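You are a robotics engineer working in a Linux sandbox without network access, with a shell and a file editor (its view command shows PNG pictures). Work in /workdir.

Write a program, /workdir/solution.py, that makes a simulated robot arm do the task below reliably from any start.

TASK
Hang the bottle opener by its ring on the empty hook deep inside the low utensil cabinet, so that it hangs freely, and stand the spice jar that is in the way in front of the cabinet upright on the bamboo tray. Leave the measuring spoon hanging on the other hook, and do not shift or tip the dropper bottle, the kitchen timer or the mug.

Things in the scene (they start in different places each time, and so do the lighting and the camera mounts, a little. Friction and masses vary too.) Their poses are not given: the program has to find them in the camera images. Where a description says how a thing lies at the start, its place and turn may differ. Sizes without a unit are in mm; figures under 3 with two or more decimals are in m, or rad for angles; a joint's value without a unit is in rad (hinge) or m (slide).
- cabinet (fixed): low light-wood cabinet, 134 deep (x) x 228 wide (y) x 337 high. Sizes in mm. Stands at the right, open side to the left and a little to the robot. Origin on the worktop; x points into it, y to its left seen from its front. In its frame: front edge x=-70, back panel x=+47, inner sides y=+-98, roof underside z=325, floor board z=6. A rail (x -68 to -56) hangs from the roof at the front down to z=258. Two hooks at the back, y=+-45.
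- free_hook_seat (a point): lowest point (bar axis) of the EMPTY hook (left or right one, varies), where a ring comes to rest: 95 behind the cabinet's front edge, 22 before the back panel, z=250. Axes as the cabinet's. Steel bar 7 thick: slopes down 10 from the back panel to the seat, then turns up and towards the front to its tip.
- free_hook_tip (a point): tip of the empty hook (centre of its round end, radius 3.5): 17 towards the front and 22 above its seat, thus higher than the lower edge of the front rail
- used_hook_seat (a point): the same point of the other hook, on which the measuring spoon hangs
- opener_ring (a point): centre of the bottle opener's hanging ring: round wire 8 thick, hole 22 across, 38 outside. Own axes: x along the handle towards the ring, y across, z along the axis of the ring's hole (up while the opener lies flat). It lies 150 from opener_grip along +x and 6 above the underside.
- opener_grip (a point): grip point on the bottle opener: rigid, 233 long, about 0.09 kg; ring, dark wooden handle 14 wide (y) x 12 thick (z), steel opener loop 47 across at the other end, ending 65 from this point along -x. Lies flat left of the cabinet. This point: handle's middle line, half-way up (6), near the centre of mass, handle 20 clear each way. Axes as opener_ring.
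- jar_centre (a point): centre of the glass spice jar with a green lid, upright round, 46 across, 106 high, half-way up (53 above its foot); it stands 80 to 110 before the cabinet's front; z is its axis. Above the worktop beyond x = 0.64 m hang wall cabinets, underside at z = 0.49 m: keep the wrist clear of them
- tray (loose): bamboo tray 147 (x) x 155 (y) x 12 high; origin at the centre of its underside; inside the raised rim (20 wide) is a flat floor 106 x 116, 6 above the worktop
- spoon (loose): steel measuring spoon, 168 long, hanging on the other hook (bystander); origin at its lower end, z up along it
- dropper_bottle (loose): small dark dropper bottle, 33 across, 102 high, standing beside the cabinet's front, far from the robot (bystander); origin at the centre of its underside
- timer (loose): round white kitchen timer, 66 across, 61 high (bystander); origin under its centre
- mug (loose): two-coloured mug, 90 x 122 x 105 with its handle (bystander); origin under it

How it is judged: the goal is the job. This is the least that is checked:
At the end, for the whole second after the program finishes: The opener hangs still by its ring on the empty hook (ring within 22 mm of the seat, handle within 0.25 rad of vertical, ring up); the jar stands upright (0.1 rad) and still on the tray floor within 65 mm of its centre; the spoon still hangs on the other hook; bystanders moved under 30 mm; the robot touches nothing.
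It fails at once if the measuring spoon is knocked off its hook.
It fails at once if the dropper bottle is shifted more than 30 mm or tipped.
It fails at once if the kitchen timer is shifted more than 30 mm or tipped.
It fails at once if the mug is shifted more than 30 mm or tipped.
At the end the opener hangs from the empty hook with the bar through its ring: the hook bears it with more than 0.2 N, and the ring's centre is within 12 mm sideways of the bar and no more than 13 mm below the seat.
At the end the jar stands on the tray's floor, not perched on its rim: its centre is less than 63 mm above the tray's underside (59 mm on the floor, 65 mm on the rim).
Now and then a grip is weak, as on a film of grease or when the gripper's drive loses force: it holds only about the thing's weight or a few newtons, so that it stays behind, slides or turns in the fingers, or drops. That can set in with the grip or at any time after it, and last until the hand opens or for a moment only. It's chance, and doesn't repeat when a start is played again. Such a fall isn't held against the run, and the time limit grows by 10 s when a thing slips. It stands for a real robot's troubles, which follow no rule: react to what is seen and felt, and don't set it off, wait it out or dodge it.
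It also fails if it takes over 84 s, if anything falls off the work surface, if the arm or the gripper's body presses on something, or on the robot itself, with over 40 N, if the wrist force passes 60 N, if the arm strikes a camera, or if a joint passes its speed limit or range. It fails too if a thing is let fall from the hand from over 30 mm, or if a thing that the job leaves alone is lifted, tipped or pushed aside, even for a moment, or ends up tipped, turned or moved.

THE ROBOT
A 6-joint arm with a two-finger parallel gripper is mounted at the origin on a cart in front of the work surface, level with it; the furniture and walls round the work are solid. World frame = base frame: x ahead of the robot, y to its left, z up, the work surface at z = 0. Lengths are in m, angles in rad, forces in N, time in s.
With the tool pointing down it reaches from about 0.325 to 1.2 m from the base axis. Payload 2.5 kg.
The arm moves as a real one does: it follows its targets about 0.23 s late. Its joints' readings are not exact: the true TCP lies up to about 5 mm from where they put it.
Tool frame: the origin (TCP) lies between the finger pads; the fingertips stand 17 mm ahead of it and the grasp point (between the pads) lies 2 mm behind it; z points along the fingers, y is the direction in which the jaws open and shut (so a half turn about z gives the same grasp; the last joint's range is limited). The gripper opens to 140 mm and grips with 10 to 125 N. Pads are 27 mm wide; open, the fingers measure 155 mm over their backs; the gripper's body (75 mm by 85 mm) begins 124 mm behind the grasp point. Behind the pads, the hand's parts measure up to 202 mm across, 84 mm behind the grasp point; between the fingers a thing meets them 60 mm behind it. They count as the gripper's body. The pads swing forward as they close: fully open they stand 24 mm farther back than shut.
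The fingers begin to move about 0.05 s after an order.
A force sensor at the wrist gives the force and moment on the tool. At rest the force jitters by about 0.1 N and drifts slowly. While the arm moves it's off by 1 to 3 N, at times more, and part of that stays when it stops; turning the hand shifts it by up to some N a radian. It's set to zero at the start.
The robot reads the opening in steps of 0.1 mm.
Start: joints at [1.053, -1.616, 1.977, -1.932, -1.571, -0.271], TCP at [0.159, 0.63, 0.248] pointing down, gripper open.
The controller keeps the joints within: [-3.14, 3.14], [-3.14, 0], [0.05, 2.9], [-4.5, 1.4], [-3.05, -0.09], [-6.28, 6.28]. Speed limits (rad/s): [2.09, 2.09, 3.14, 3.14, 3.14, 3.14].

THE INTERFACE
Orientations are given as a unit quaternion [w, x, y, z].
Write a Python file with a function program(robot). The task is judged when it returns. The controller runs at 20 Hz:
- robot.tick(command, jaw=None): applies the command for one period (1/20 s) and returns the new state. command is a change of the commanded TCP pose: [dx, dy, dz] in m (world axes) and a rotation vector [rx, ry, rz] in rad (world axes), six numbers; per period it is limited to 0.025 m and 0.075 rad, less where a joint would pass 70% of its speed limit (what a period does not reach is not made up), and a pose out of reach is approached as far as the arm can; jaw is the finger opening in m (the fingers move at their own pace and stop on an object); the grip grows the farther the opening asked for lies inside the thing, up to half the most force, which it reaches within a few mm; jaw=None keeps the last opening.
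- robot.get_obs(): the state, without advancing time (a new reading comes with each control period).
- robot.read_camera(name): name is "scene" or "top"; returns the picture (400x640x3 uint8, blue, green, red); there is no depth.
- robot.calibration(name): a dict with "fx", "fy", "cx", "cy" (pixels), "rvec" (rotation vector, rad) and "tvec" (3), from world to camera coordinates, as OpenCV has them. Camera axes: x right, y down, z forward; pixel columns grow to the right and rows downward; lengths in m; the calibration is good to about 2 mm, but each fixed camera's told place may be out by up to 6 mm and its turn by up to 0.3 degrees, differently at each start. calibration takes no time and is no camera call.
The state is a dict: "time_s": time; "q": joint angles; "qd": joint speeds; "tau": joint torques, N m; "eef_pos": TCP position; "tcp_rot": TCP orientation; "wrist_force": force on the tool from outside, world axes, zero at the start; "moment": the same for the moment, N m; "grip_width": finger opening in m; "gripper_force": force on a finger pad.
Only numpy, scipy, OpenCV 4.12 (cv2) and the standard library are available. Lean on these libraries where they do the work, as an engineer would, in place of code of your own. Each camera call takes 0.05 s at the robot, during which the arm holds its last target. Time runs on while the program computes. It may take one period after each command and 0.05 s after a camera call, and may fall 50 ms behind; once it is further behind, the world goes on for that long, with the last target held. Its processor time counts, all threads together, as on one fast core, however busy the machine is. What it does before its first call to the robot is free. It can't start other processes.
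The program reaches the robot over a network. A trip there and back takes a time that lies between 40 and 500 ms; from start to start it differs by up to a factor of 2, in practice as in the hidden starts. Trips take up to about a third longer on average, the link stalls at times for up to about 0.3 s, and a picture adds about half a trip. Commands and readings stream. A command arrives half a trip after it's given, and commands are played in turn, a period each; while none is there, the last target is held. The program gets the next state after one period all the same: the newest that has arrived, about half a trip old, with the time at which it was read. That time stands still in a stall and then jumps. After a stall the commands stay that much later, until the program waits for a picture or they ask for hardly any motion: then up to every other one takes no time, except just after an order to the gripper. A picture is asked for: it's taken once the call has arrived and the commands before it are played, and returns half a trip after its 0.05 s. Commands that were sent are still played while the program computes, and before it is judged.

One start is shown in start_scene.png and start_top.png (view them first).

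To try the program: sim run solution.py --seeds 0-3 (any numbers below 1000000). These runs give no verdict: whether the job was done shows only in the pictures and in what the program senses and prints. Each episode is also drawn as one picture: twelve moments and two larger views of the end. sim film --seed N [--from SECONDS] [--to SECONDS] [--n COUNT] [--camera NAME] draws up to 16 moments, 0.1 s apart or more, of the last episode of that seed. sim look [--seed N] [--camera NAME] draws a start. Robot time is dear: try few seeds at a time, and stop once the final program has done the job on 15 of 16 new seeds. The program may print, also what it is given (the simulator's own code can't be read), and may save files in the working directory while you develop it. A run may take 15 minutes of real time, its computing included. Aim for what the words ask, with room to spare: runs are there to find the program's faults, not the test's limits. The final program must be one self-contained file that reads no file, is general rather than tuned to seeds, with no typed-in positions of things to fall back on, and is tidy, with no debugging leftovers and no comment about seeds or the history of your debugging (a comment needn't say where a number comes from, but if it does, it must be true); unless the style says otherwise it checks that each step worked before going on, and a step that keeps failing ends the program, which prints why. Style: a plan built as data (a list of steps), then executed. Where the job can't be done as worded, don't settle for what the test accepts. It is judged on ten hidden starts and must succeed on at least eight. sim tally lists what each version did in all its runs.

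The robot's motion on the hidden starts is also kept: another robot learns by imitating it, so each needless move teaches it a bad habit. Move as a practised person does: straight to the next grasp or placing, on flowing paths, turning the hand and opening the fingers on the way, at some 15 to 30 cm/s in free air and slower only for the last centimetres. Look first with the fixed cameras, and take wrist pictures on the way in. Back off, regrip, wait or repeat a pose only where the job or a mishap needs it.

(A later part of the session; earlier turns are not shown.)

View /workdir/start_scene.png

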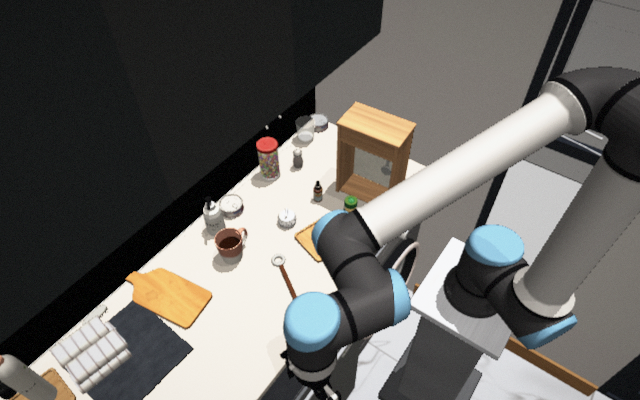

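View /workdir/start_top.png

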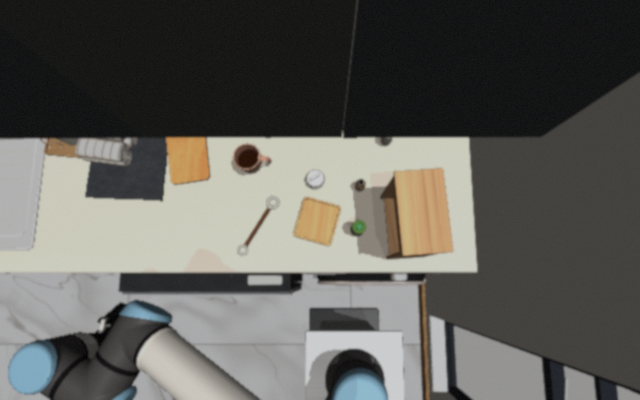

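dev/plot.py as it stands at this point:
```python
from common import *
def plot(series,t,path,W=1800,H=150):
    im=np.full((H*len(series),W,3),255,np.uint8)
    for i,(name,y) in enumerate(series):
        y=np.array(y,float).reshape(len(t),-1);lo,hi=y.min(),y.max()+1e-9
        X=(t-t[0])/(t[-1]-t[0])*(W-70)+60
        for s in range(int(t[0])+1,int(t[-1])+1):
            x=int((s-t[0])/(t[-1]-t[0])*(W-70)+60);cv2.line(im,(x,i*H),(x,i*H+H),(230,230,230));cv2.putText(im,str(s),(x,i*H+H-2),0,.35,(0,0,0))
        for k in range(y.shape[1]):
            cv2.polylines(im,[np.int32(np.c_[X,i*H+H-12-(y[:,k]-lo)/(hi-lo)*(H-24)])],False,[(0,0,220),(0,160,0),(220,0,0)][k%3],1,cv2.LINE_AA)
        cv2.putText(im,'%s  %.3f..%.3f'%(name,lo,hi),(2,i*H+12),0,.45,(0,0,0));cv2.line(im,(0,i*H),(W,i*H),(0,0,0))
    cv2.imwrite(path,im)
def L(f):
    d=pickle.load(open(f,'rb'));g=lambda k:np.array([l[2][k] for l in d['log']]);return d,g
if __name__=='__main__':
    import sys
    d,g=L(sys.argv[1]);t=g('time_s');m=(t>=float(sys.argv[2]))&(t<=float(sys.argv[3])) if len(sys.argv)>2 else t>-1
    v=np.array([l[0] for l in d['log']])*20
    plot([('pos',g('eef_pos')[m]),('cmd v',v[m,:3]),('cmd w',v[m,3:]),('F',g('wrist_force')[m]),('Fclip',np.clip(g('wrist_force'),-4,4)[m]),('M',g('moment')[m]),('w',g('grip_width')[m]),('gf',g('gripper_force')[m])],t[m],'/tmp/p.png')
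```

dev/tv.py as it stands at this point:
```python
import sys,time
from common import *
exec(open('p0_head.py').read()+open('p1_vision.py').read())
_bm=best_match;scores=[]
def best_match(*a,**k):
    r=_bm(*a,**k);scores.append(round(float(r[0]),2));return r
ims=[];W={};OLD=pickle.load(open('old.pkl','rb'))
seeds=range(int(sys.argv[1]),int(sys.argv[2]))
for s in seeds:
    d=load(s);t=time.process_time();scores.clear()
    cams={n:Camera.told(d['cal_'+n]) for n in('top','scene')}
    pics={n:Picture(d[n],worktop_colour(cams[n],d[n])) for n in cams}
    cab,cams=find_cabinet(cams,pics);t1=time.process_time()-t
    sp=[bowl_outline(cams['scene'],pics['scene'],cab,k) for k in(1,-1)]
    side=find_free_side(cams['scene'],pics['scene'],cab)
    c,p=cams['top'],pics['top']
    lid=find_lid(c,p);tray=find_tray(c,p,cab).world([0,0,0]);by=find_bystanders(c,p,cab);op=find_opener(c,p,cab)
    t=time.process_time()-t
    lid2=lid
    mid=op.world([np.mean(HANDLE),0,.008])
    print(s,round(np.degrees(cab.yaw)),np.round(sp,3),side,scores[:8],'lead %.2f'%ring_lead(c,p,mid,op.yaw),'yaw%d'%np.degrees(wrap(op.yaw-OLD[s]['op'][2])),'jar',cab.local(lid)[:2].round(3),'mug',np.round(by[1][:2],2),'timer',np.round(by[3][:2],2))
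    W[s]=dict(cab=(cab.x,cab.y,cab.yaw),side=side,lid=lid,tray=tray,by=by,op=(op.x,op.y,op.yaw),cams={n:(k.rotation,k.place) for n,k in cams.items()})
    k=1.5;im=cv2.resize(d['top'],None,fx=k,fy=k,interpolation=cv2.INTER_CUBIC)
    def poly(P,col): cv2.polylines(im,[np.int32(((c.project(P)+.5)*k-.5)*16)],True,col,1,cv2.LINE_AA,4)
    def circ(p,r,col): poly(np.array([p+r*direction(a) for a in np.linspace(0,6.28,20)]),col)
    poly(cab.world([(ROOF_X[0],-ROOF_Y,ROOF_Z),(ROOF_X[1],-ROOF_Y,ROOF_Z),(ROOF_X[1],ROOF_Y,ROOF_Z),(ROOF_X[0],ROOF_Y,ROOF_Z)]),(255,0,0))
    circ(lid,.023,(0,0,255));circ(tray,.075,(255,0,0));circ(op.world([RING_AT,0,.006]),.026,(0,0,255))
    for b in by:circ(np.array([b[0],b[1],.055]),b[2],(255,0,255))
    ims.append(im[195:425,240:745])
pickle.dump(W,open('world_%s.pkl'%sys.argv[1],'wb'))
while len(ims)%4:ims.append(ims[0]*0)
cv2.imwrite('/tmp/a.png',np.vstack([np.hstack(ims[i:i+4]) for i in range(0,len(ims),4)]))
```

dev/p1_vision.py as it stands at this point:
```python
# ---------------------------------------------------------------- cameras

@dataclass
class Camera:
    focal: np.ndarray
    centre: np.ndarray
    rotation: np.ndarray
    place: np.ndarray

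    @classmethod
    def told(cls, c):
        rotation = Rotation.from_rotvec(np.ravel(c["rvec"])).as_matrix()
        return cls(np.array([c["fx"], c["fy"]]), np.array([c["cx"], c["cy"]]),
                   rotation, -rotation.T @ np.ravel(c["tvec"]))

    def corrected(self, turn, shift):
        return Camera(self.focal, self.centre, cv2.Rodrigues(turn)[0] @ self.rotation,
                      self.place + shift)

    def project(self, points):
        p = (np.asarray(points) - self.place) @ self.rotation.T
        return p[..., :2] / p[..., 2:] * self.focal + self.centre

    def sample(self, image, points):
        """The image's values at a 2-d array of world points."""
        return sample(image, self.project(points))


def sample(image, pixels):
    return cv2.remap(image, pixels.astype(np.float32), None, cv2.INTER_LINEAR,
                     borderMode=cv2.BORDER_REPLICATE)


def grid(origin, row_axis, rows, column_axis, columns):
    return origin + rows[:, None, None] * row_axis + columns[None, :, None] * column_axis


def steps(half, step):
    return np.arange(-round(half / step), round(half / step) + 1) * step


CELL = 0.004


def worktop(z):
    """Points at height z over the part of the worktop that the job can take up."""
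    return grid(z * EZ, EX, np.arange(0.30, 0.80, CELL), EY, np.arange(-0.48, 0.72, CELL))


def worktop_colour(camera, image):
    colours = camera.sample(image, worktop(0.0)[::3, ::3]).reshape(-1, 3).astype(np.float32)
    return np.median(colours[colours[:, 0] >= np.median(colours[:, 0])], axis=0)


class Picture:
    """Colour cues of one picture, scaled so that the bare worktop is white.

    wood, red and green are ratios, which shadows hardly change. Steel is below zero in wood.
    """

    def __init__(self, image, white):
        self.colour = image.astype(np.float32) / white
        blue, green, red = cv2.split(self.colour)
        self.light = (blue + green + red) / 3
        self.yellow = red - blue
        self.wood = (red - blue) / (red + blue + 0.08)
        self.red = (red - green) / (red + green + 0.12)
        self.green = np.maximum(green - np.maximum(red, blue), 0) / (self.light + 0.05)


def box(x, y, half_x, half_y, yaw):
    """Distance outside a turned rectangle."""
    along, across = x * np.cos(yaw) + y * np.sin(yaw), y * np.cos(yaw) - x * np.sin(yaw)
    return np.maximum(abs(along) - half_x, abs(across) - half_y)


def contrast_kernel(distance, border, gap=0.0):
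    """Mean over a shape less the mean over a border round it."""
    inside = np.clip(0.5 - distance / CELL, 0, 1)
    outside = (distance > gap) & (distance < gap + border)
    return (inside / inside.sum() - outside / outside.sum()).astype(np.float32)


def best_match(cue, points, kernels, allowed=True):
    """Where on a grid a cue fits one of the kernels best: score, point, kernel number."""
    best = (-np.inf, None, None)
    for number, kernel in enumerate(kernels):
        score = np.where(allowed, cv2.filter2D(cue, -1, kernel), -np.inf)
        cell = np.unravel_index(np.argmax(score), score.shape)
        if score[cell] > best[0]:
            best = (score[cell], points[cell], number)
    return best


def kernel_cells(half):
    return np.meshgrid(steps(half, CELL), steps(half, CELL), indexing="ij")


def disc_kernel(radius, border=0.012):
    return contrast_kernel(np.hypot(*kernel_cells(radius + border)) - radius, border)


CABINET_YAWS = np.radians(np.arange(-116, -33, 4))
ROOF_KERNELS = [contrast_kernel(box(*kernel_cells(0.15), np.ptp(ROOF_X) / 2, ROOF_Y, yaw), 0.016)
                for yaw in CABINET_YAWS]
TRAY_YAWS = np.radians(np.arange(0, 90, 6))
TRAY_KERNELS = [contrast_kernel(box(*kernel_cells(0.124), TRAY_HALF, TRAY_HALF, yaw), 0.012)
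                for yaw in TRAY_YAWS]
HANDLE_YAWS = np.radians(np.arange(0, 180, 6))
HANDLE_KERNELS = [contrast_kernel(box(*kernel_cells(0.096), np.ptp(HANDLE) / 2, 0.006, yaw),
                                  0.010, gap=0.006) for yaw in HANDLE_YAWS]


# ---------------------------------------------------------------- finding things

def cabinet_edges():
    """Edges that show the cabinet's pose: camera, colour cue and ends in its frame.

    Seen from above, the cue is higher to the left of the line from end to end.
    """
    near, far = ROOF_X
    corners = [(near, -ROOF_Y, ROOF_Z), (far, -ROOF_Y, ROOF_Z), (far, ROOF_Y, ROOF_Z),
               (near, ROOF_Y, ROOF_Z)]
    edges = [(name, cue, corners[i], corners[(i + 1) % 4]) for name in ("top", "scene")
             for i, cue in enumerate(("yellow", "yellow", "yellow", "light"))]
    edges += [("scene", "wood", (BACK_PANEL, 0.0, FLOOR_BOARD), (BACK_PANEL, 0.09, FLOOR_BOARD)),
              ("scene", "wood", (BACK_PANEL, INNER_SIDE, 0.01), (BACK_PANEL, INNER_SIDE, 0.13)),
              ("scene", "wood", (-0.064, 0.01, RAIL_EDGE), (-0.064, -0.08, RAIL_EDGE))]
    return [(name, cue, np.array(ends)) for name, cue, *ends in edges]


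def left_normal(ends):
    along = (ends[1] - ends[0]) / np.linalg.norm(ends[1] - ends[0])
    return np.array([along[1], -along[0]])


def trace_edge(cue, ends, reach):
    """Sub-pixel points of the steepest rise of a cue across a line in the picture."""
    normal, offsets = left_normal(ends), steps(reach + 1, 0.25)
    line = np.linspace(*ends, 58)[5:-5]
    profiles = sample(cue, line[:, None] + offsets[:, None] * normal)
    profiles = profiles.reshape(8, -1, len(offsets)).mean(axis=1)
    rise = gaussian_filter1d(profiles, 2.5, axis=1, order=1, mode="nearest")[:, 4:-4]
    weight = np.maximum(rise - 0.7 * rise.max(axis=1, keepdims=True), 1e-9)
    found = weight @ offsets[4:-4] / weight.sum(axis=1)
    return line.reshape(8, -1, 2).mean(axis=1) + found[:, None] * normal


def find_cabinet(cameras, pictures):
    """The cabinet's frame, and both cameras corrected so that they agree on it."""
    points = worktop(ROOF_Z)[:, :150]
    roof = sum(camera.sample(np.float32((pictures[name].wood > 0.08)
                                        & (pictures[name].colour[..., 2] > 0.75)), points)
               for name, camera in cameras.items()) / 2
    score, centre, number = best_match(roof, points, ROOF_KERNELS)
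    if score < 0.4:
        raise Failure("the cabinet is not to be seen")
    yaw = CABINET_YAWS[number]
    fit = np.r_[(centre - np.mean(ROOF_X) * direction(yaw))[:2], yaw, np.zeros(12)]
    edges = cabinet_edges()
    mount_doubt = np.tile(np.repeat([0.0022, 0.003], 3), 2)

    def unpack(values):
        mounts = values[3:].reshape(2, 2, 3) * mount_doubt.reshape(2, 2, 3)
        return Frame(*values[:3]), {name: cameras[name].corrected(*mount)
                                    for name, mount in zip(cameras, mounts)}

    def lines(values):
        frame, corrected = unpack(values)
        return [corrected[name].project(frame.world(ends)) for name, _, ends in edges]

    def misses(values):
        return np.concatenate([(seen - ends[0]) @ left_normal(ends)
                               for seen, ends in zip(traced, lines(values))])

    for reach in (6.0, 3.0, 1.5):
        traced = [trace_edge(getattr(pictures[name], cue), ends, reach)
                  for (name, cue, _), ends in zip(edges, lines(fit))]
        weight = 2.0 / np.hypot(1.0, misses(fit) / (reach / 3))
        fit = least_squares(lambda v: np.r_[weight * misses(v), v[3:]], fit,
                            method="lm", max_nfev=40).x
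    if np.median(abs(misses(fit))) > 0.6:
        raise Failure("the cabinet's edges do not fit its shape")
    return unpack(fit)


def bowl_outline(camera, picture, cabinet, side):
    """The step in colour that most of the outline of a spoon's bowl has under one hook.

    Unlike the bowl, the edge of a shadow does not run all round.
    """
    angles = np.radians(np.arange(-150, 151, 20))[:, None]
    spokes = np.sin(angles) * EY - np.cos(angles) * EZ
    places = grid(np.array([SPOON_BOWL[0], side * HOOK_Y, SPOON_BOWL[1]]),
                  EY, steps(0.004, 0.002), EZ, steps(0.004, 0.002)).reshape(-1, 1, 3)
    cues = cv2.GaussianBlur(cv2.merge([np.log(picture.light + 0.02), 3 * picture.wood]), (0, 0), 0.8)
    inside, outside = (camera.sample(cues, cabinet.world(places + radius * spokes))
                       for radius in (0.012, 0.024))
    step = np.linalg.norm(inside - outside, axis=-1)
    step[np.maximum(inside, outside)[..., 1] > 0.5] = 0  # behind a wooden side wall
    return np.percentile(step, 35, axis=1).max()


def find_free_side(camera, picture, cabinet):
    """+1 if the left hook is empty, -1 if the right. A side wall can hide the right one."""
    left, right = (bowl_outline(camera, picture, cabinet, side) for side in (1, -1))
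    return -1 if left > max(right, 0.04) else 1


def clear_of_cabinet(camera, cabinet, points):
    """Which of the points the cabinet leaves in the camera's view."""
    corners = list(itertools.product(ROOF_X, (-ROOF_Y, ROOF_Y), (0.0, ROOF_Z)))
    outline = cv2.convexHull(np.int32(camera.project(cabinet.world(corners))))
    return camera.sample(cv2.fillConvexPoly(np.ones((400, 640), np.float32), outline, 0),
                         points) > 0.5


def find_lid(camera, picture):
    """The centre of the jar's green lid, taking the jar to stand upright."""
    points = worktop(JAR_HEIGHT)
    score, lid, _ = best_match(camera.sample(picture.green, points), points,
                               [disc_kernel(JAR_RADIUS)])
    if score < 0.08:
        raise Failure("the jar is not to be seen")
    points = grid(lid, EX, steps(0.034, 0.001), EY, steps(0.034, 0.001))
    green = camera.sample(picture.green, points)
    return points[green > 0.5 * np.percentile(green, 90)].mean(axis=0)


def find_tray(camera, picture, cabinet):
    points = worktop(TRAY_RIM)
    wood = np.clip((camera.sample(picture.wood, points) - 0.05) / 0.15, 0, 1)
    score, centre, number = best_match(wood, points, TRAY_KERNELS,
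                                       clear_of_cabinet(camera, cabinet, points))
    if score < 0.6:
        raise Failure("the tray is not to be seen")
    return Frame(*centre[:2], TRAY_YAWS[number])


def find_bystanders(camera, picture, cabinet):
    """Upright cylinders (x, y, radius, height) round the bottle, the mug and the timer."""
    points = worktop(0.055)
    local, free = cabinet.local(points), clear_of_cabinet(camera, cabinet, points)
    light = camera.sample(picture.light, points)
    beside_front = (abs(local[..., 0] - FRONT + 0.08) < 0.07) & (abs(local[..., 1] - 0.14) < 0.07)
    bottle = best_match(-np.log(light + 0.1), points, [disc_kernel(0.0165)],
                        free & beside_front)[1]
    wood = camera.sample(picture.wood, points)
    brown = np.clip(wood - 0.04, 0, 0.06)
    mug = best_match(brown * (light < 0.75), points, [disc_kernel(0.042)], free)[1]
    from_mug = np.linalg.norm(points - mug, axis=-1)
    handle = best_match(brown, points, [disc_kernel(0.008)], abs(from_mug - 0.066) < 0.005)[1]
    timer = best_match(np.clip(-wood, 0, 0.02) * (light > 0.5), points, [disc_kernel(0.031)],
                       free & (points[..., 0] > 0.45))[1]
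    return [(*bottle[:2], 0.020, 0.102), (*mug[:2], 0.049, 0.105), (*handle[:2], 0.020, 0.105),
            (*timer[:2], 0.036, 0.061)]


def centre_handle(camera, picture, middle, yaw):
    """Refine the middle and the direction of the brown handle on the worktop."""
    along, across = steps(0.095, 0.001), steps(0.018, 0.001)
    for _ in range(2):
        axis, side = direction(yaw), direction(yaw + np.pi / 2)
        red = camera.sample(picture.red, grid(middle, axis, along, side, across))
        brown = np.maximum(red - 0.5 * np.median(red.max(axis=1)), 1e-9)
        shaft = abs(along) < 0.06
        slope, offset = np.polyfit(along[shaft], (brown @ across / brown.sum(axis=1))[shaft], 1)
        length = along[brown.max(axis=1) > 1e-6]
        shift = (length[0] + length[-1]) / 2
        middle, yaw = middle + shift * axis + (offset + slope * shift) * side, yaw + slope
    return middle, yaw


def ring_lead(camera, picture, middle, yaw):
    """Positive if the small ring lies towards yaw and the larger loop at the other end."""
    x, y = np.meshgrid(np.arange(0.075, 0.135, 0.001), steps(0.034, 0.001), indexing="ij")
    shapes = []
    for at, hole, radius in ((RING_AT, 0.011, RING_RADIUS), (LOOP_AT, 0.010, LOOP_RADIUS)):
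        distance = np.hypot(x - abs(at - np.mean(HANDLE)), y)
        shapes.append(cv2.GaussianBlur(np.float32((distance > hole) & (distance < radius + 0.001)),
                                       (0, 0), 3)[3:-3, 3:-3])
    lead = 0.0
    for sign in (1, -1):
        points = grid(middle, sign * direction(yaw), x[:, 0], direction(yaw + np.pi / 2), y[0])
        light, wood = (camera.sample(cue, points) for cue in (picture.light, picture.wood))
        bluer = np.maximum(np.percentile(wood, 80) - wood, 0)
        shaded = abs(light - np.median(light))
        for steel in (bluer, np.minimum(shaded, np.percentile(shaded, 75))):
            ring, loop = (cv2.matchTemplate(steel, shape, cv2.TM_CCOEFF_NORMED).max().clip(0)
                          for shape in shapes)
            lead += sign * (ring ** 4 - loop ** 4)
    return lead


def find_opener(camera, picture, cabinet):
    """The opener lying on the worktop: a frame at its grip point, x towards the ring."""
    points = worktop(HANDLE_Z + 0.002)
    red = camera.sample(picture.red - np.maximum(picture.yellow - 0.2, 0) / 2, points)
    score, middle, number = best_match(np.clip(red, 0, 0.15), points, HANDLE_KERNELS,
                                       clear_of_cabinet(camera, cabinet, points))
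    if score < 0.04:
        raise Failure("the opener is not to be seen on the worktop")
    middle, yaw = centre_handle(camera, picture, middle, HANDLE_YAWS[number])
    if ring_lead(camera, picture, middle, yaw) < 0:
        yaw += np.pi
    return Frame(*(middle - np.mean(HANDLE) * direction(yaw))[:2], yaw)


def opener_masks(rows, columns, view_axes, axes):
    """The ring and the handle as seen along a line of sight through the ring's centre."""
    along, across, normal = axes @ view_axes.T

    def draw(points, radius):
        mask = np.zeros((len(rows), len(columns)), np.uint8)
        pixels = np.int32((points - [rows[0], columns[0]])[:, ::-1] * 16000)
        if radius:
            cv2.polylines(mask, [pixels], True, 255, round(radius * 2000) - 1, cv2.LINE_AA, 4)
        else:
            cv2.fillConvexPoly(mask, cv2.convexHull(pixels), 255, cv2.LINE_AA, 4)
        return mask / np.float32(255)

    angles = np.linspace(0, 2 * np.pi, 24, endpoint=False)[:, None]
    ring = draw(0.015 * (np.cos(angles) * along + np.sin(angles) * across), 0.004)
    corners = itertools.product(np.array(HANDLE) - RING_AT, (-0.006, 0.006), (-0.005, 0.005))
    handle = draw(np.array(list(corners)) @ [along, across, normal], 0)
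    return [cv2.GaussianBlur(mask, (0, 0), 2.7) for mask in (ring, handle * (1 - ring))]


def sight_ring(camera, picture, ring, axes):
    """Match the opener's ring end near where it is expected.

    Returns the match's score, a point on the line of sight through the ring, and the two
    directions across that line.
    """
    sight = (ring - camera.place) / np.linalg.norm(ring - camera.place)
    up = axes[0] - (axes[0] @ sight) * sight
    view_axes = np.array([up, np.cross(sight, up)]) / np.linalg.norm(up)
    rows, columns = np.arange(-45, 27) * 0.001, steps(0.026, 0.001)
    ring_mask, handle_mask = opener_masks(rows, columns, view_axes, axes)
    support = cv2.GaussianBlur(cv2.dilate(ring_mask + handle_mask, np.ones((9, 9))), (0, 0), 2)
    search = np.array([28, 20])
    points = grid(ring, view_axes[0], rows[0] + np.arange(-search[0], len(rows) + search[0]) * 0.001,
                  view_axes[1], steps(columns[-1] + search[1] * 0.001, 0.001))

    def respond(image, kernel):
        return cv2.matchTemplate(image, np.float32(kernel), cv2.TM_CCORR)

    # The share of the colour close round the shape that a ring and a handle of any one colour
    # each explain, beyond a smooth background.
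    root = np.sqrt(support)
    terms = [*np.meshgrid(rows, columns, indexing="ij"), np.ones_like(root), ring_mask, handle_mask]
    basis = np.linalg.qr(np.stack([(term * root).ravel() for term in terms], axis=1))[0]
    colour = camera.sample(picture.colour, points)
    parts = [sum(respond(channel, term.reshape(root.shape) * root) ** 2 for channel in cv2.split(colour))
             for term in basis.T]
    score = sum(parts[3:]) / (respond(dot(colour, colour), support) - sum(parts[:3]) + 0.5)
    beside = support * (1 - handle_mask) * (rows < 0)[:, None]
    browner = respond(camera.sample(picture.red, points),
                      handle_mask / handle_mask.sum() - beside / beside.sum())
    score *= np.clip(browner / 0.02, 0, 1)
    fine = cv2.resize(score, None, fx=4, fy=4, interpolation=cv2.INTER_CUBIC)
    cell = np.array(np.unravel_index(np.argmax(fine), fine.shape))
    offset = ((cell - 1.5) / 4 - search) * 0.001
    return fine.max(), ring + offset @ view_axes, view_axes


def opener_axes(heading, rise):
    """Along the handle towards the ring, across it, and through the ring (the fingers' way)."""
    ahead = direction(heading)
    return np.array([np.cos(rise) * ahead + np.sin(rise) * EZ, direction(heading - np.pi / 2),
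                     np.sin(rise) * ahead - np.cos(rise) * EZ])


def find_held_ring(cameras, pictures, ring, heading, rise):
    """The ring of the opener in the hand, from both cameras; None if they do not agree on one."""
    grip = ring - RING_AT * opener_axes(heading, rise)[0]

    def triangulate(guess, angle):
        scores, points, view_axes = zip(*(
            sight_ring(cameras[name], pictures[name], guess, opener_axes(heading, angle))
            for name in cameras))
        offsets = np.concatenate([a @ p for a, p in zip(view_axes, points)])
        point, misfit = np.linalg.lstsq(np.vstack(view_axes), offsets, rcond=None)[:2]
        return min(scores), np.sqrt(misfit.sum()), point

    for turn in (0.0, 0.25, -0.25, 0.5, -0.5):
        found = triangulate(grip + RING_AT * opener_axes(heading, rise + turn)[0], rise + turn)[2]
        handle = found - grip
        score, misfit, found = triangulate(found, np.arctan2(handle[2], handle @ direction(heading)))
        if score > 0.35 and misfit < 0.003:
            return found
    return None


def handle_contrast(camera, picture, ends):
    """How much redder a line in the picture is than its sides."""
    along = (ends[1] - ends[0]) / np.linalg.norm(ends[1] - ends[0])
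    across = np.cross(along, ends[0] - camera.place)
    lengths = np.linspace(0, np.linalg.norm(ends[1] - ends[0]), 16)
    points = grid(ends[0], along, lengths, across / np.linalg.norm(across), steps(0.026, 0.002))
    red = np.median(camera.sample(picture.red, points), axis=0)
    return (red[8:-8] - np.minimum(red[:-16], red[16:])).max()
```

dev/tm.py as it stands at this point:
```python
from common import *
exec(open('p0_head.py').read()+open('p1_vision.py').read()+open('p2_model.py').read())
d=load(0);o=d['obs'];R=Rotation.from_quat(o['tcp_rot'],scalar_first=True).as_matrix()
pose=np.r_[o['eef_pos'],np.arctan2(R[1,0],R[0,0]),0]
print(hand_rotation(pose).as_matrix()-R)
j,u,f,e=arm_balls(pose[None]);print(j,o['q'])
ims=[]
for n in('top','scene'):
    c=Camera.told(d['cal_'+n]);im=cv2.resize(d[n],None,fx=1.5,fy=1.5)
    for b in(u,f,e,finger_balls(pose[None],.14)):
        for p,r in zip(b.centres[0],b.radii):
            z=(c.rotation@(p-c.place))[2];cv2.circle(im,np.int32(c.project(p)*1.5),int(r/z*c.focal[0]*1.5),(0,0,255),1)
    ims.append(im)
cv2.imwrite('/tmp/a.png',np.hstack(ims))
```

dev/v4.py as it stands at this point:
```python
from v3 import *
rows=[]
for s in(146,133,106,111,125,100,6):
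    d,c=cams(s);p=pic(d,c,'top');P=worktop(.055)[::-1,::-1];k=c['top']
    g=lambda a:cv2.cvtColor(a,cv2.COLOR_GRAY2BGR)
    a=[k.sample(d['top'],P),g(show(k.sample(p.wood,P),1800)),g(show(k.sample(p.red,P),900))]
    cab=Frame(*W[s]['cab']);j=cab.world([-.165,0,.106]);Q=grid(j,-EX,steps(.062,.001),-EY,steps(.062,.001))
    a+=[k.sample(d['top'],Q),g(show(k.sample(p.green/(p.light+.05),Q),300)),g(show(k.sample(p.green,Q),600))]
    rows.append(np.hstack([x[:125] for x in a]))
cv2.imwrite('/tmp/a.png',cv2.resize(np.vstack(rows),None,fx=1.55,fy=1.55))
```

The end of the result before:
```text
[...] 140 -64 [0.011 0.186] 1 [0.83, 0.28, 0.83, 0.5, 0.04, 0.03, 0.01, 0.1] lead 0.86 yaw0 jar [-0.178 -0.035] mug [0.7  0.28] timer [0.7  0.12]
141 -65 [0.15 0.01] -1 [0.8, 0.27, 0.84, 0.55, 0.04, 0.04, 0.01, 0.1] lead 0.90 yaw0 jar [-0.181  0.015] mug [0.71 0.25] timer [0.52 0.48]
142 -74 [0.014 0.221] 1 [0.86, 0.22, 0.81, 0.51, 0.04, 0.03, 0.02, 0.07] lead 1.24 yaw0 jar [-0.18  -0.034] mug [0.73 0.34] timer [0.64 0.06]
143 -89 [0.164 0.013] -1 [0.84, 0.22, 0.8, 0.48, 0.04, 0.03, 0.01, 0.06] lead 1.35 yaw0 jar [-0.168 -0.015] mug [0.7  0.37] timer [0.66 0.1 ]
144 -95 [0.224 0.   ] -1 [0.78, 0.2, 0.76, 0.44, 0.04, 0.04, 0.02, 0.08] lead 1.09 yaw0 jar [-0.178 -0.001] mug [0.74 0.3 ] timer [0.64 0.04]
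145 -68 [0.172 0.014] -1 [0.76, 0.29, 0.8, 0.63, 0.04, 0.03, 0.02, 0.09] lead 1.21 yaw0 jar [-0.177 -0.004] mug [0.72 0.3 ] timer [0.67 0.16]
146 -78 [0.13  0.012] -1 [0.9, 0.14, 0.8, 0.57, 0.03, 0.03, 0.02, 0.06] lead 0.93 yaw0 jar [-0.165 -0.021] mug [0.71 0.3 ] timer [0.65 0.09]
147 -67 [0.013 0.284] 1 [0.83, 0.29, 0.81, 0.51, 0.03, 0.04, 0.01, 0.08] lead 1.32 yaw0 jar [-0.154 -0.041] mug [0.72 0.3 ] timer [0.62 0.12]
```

```bash
cd /workdir/dev; python3 - <<'E'
s=open('p1_vision.py').read()
s=s.replace("max(right, 0.04)","max(right, 0.035)")
s=s.replace("mug = best_match(brown * (light < 0.75), points, [disc_kernel(0.042)], free)[1]","mug = best_match(brown, points, [disc_kernel(0.047, 0.025)], free & (points[..., 0] < 0.77))[1]")
s=s.replace("timer = best_match(np.clip(-wood, 0, 0.02) * (light > 0.5), points, [disc_kernel(0.031)],","timer = best_match(np.clip(-wood, 0, 0.012) * (light > 0.5), points, [disc_kernel(0.033)],")
open('p1_vision.py','w').write(s)
E
export OMP_NUM_THREADS=1; (python3 tv.py 0 12; python3 tv.py 100 124;  python3 tv.py 124 148) | sed 's/\[.*mug//' | awk '{printf "%s | ", $0} NR%4==0{print ""}'
cat > e2.py <<'E'
def program(robot):
    job=Job(robot);a=job.arm
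    pics=job.pictures();job.cabinet,job.cameras=find_cabinet(job.cameras,pics);job.side=1
    top=job.cameras['top'],pics['top'];job.jar=find_lid(*top);tray=find_tray(*top,job.cabinet).world([0,0,0]);job.bystanders=find_bystanders(*top,job.cabinet)
    NOTES.update(cab=vars(job.cabinet),cams={n:vars(c) for n,c in job.cameras.items()},whites=job.whites)
    grasp_jar(job);s=a.pose
    a.follow(trajectory(s,[(raised(s,-.005),.005)]));a.settle();print('pressed',a.state['wrist_force'],a.state['gripper_force'],max(h['wrist_force'][2] for h in a.history))
    s=a.pose;on=job.cabinet.y>-.24
    p=tray if on else np.r_[.43,job.jar[1]+.06,0]
    g=np.r_[p[:2]+[0,.03 if on else 0],.095,s[3],.6]
    a.follow(trajectory(s,[(raised(s,.05),STEADY),(raised(g,.04),FAST),(g,STEADY)]));a.settle();a.move_fingers(.13,.3)
    a.wait_for(lambda:False,.3)
    a.follow(trajectory(a.pose,[(at_height(a.pose,.2),STEADY),(facing(job.home,s[3]),FAST)]));a.settle(.003);job.pictures()
E
cat p[0-4]*.py e2.py rec.py > exp3.py; cd ..; sim run dev/exp3.py --seeds 106,109,7 2>&1 | tail -20
```

```text
0 -80  [0.73 0.32] timer [0.68 0.11] | 1 -65  [0.73 0.32] timer [0.68 0.09] | 2 -79  [0.74 0.34] timer [0.68 0.09] | 3 -69  [0.72 0.36] timer [0.69 0.1 ] | 
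4 -82  [0.72 0.27] timer [0.68 0.06] | 5 -89  [0.71 0.31] timer [0.66 0.07] | 6 -61  [0.7  0.32] timer [0.68 0.12] | 7 -99  [0.72 0.36] timer [0.65 0.1 ] | 
8 -66  [0.71 0.36] timer [0.67 0.05] | 9 -79  [0.73 0.29] timer [0.7  0.09] | 10 -78  [0.7  0.28] timer [0.67 0.07] | 11 -55  [0.74 0.34] timer [0.69 0.12] | 
100 -85  [0.7  0.28] timer [0.68 0.07] | 101 -71  [0.75 0.31] timer [0.69 0.1 ] | 102 -81  [0.72 0.31] timer [0.64 0.06] | 103 -57  [0.75 0.3 ] timer [0.67 0.11] | 
104 -74  [0.74 0.31] timer [0.66 0.12] | 105 -69  [0.74 0.29] timer [0.66 0.14] | 106 -68  [0.7  0.34] timer [0.64 0.13] | 107 -81  [0.71 0.28] timer [0.63 0.13] | 
108 -88  [0.75 0.3 ] timer [0.66 0.09] | 109 -60  [0.74 0.26] timer [0.65 0.08] | 110 -77  [0.72 0.32] timer [0.65 0.07] | 111 -69  [0.71 0.35] timer [0.66 0.06] | 
112 -85  [0.75 0.26] timer [0.63 0.13] | 113 -64  [0.75 0.35] timer [0.69 0.12] | 114 -71  [0.75 0.34] timer [0.67 0.08] | 115 -81  [0.72 0.31] timer [0.68 0.07] | 
116 -53  [0.71 0.31] timer [0.65 0.11] | 117 -63  [0.75 0.31] timer [0.62 0.05] | 118 -77  [0.72 0.37] timer [0.69 0.13] | 119 -79  [0.72 0.36] timer [0.68 0.09] | 
120 -67  [0.7  0.26] timer [0.66 0.05] | 121 -61  [0.69 0.26] timer [0.64 0.1 ] | 122 -76  [0.73 0.3 ] timer [0.64 0.14] | 123 -91  [0.73 0.32] timer [0.67 0.16] | 
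124 -83  [0.71 0.35] timer [0.65 0.15] | 125 -81  [0.7  0.36] timer [0.66 0.1 ] | 126 -64  [0.73 0.32] timer [0.66 0.14] | 127 -62  [0.74 0.33] timer [0.67 0.15] | 
128 -65  [0.75 0.3 ] timer [0.66 0.12] | 129 -73  [0.75 0.34] timer [0.65 0.12] | 130 -76  [0.7 0.3] timer [0.63 0.09] | 131 -65  [0.71 0.33] timer [0.68 0.11] | 
132 -78  [0.75 0.34] timer [0.66 0.14] | 133 -76  [0.74 0.31] timer [0.7  0.11] | 134 -50  [0.74 0.34] timer [0.66 0.09] | 135 -74  [0.72 0.36] timer [0.66 0.11] | 
136 -75  [0.75 0.34] timer [0.69 0.11] | 137 -75  [0.75 0.27] timer [0.67 0.08] | 138 -50  [0.74 0.33] timer [0.69 0.06] | 139 -84  [0.69 0.28] timer [0.62 0.17] | 
140 -64  [0.69 0.28] timer [0.7  0.12] | 141 -65  [0.71 0.25] timer [0.67 0.13] | 142 -74  [0.73 0.34] timer [0.64 0.06] | 143 -89  [0.7  0.36] timer [0.66 0.1 ] | 
144 -95  [0.74 0.3 ] timer [0.64 0.04] | 145 -68  [0.72 0.3 ] timer [0.67 0.16] | 146 -78  [0.72 0.3 ] timer [0.65 0.09] | 147 -67  [0.72 0.3 ] timer [0.62 0.12] | 
seed 106: ran (16.74 s, 0.16 s of it while the program computed)
  peaks (forces smoothed over 0.04 s; joint_speed as a share of its limit): {'wrist_N': 37.44, 'joint_speed': 0.43}
  printed:
    pressed [-6.23155981  1.62602385 37.37578478] 19.352052173999255 37.47236291445133
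    LOG /workdir/dev/logs/7811678357.pkl
seed 109: ran (16.96 s, 0.17 s of it while the program computed)
  peaks (forces smoothed over 0.04 s; joint_speed as a share of its limit): {'wrist_N': 41.46, 'joint_speed': 0.41}
  printed:
    pressed [-6.54268724  2.23855645 40.70892937] 19.224701350321993 41.36704896743396
    LOG /workdir/dev/logs/7811497699.pkl
seed 7: ran (16.54 s, 0.21 s of it while the program computed)
  peaks (forces smoothed over 0.04 s; joint_speed as a share of its limit): {'wrist_N': 43.63, 'joint_speed': 0.35}
  printed:
    pressed [-8.8336335   2.70061683 42.93727977] 19.09973255591467 43.25817319225739
    LOG /workdir/dev/logs/7811507596.pkl
seed 7 drawn, picture: /workdir/pics/film_18_7.png
seed 106 drawn, picture: /workdir/pics/film_18_106.png
seed 109 drawn, picture: /workdir/pics/film_18_109.png
3 run
```

```bash
cd /workdir/dev; cat > v5.py <<'E'
from plot import *
exec(open('p0_head.py').read()+open('p1_vision.py').read())
def show(a,k): return cv2.cvtColor(np.uint8(np.clip(128+a*k,0,255)),cv2.COLOR_GRAY2BGR)
rows=[]
for f in('7811678357','7811497699','7811507596'):
    d,g=L(f'logs/{f}.pkl');n=d['notes'];c=Camera(**n['cams']['top']);im=d['pics'][2][2];p=Picture(im,n['whites']['top'])
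    lid=find_lid(c,p);P=grid(np.r_[lid[:2],.023],-EX,steps(.14,.0008),-EY,steps(.14,.0008))
    rows.append(np.hstack([c.sample(im,P),show(c.sample(p.wood,P),400),show(c.sample(p.red,P),800),show(c.sample(p.green,P),400),Camera(**n['cams']['scene']).sample(d['pics'][3][2],P)]))
    F=g('wrist_force')[:,2];i=np.argmax(F>8);print(F[i-4:i+26:2].round(0),g('gripper_force')[i-4:i+26:2].round(0))
cv2.imwrite('/tmp/a.png',np.vstack(rows))
E
python3 v5.py
```

View /tmp/a.png

```text
[ 5.  7. 10. 14. 19. 25. 31. 31. 33. 34. 34. 35. 36. 35. 36.] [15. 15. 15. 16. 16. 17. 17. 17. 18. 18. 18. 19. 19. 19. 19.]
Traceback (most recent call last):
  File "/workdir/dev/v5.py", line 7, in <module>
    lid=find_lid(c,p);P=grid(np.r_[lid[:2],.023],-EX,steps(.14,.0008),-EY,steps(.14,.0008))
  File "<string>", line 301, in find_lid
Failure: the jar is not to be seen
```

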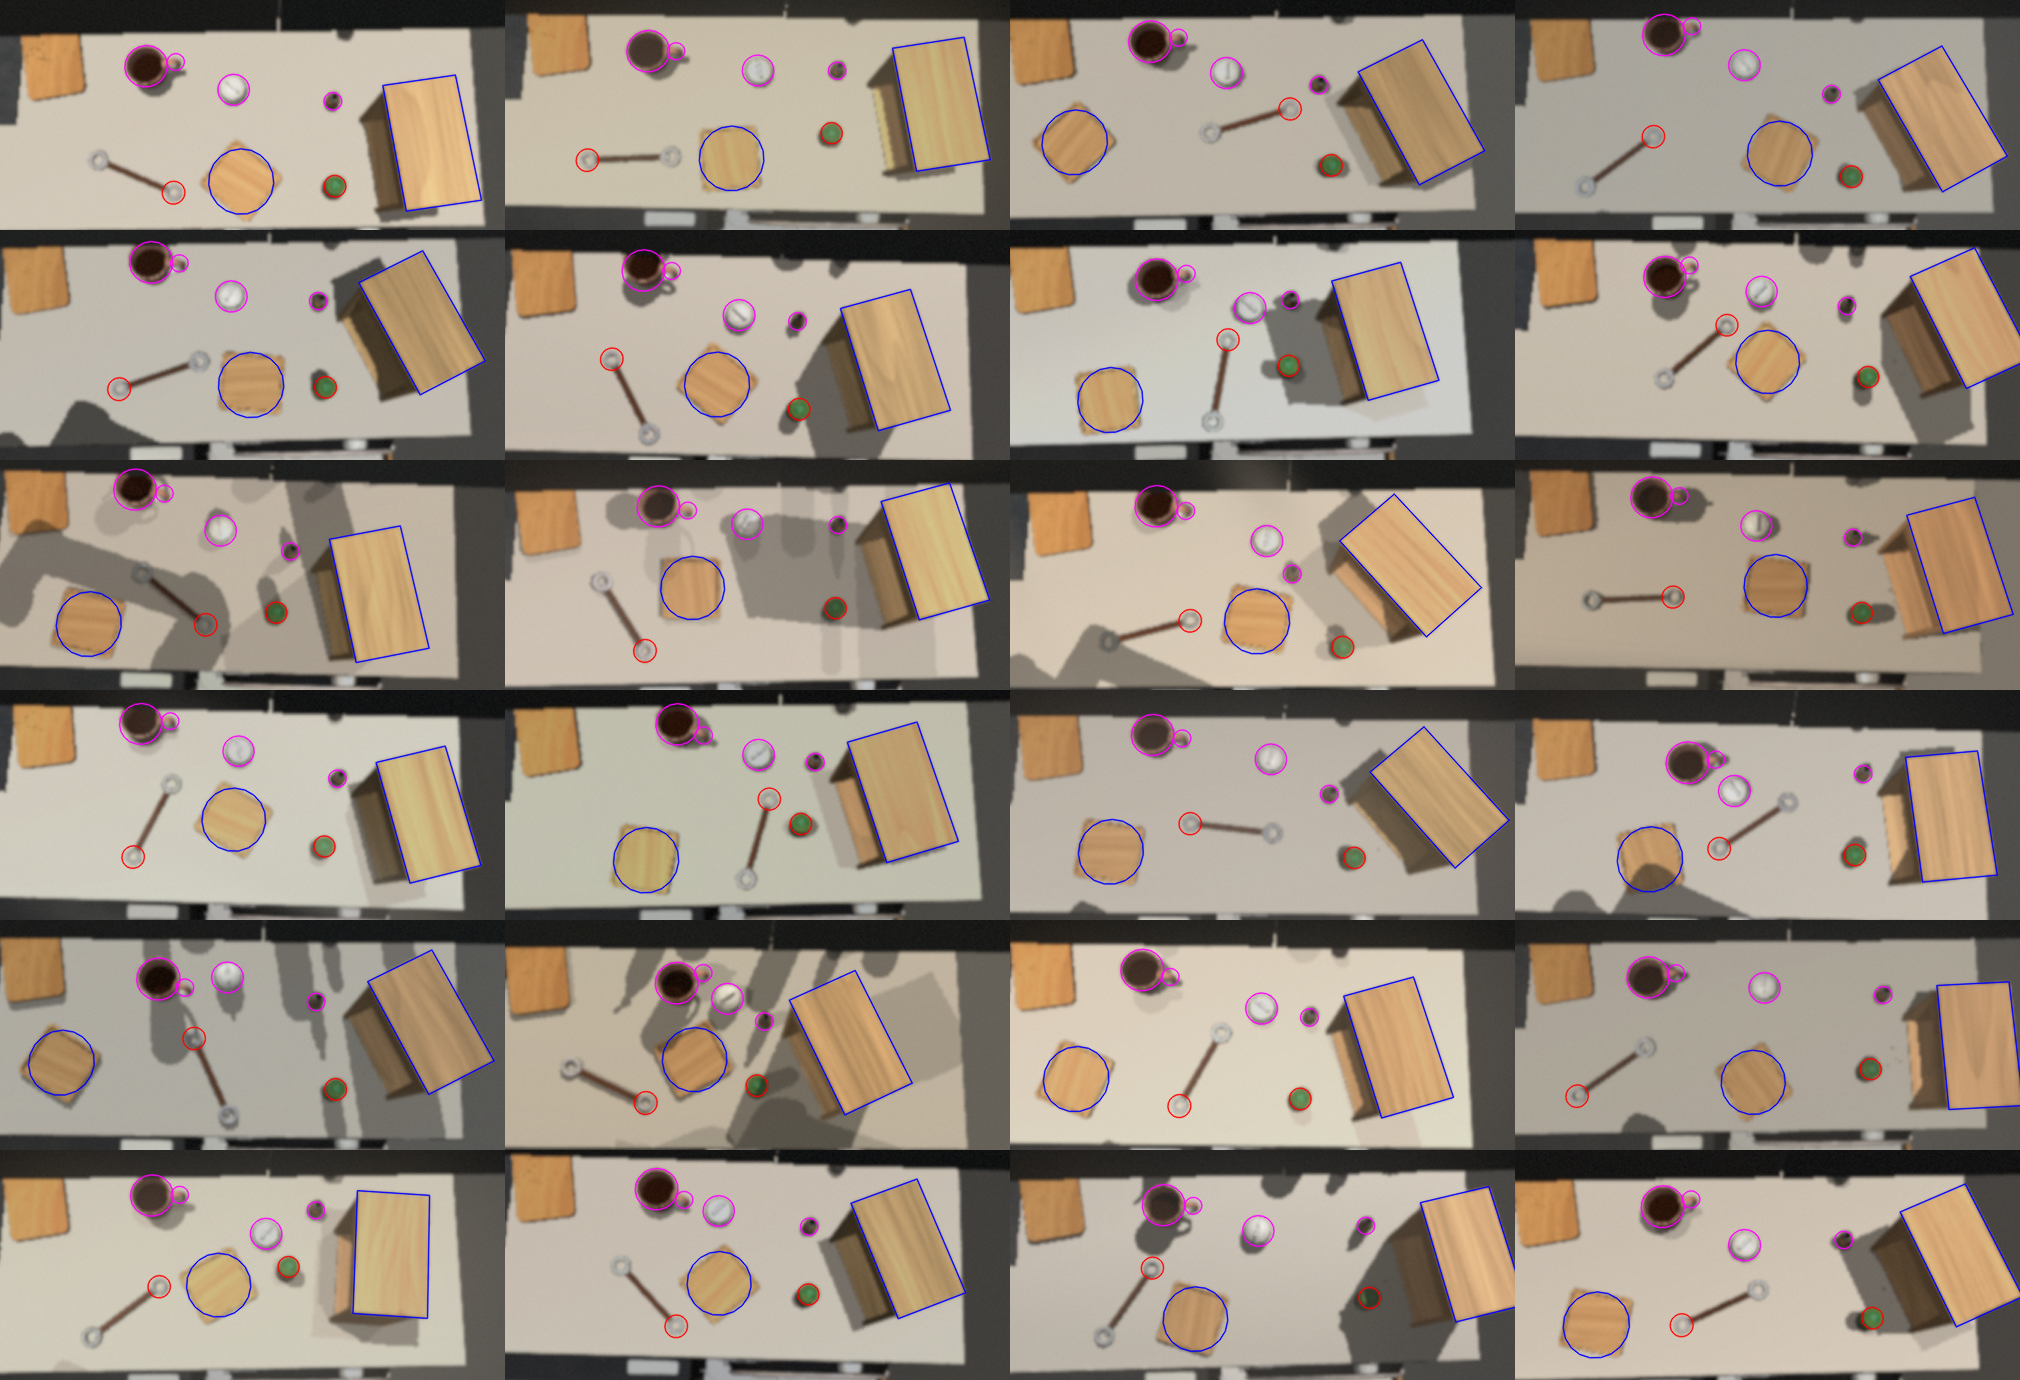

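```bash
cd /workdir/dev; sed -i 's/lid=find_lid(c,p);/Q=worktop(.023);lid=best_match(c.sample(p.green,Q)*(Q[...,0]>.36)*(Q[...,1]>-.3),Q,[disc_kernel(.018)]);print(lid[0]);lid=lid[1];/' v5.py; python3 v5.py
```

View /tmp/a.png

```text
0.24773557
[ 5.  7. 10. 14. 19. 25. 31. 31. 33. 34. 34. 35. 36. 35. 36.] [15. 15. 15. 16. 16. 17. 17. 17. 18. 18. 18. 19. 19. 19. 19.]
0.002376009
[ 5.  6. 10. 15. 15. 26. 31. 34. 34. 36. 37. 38. 38. 39. 41.] [15. 15. 15. 16. 16. 17. 17. 17. 18. 18. 18. 19. 19. 19. 19.]
0.23465572
[ 6.  7.  9. 13. 19. 25. 32. 36. 38. 38. 39. 40. 39. 43. 43.] [15. 15. 15. 15. 16. 16. 17. 17. 18. 18. 18. 18. 19. 19. 19.]
```

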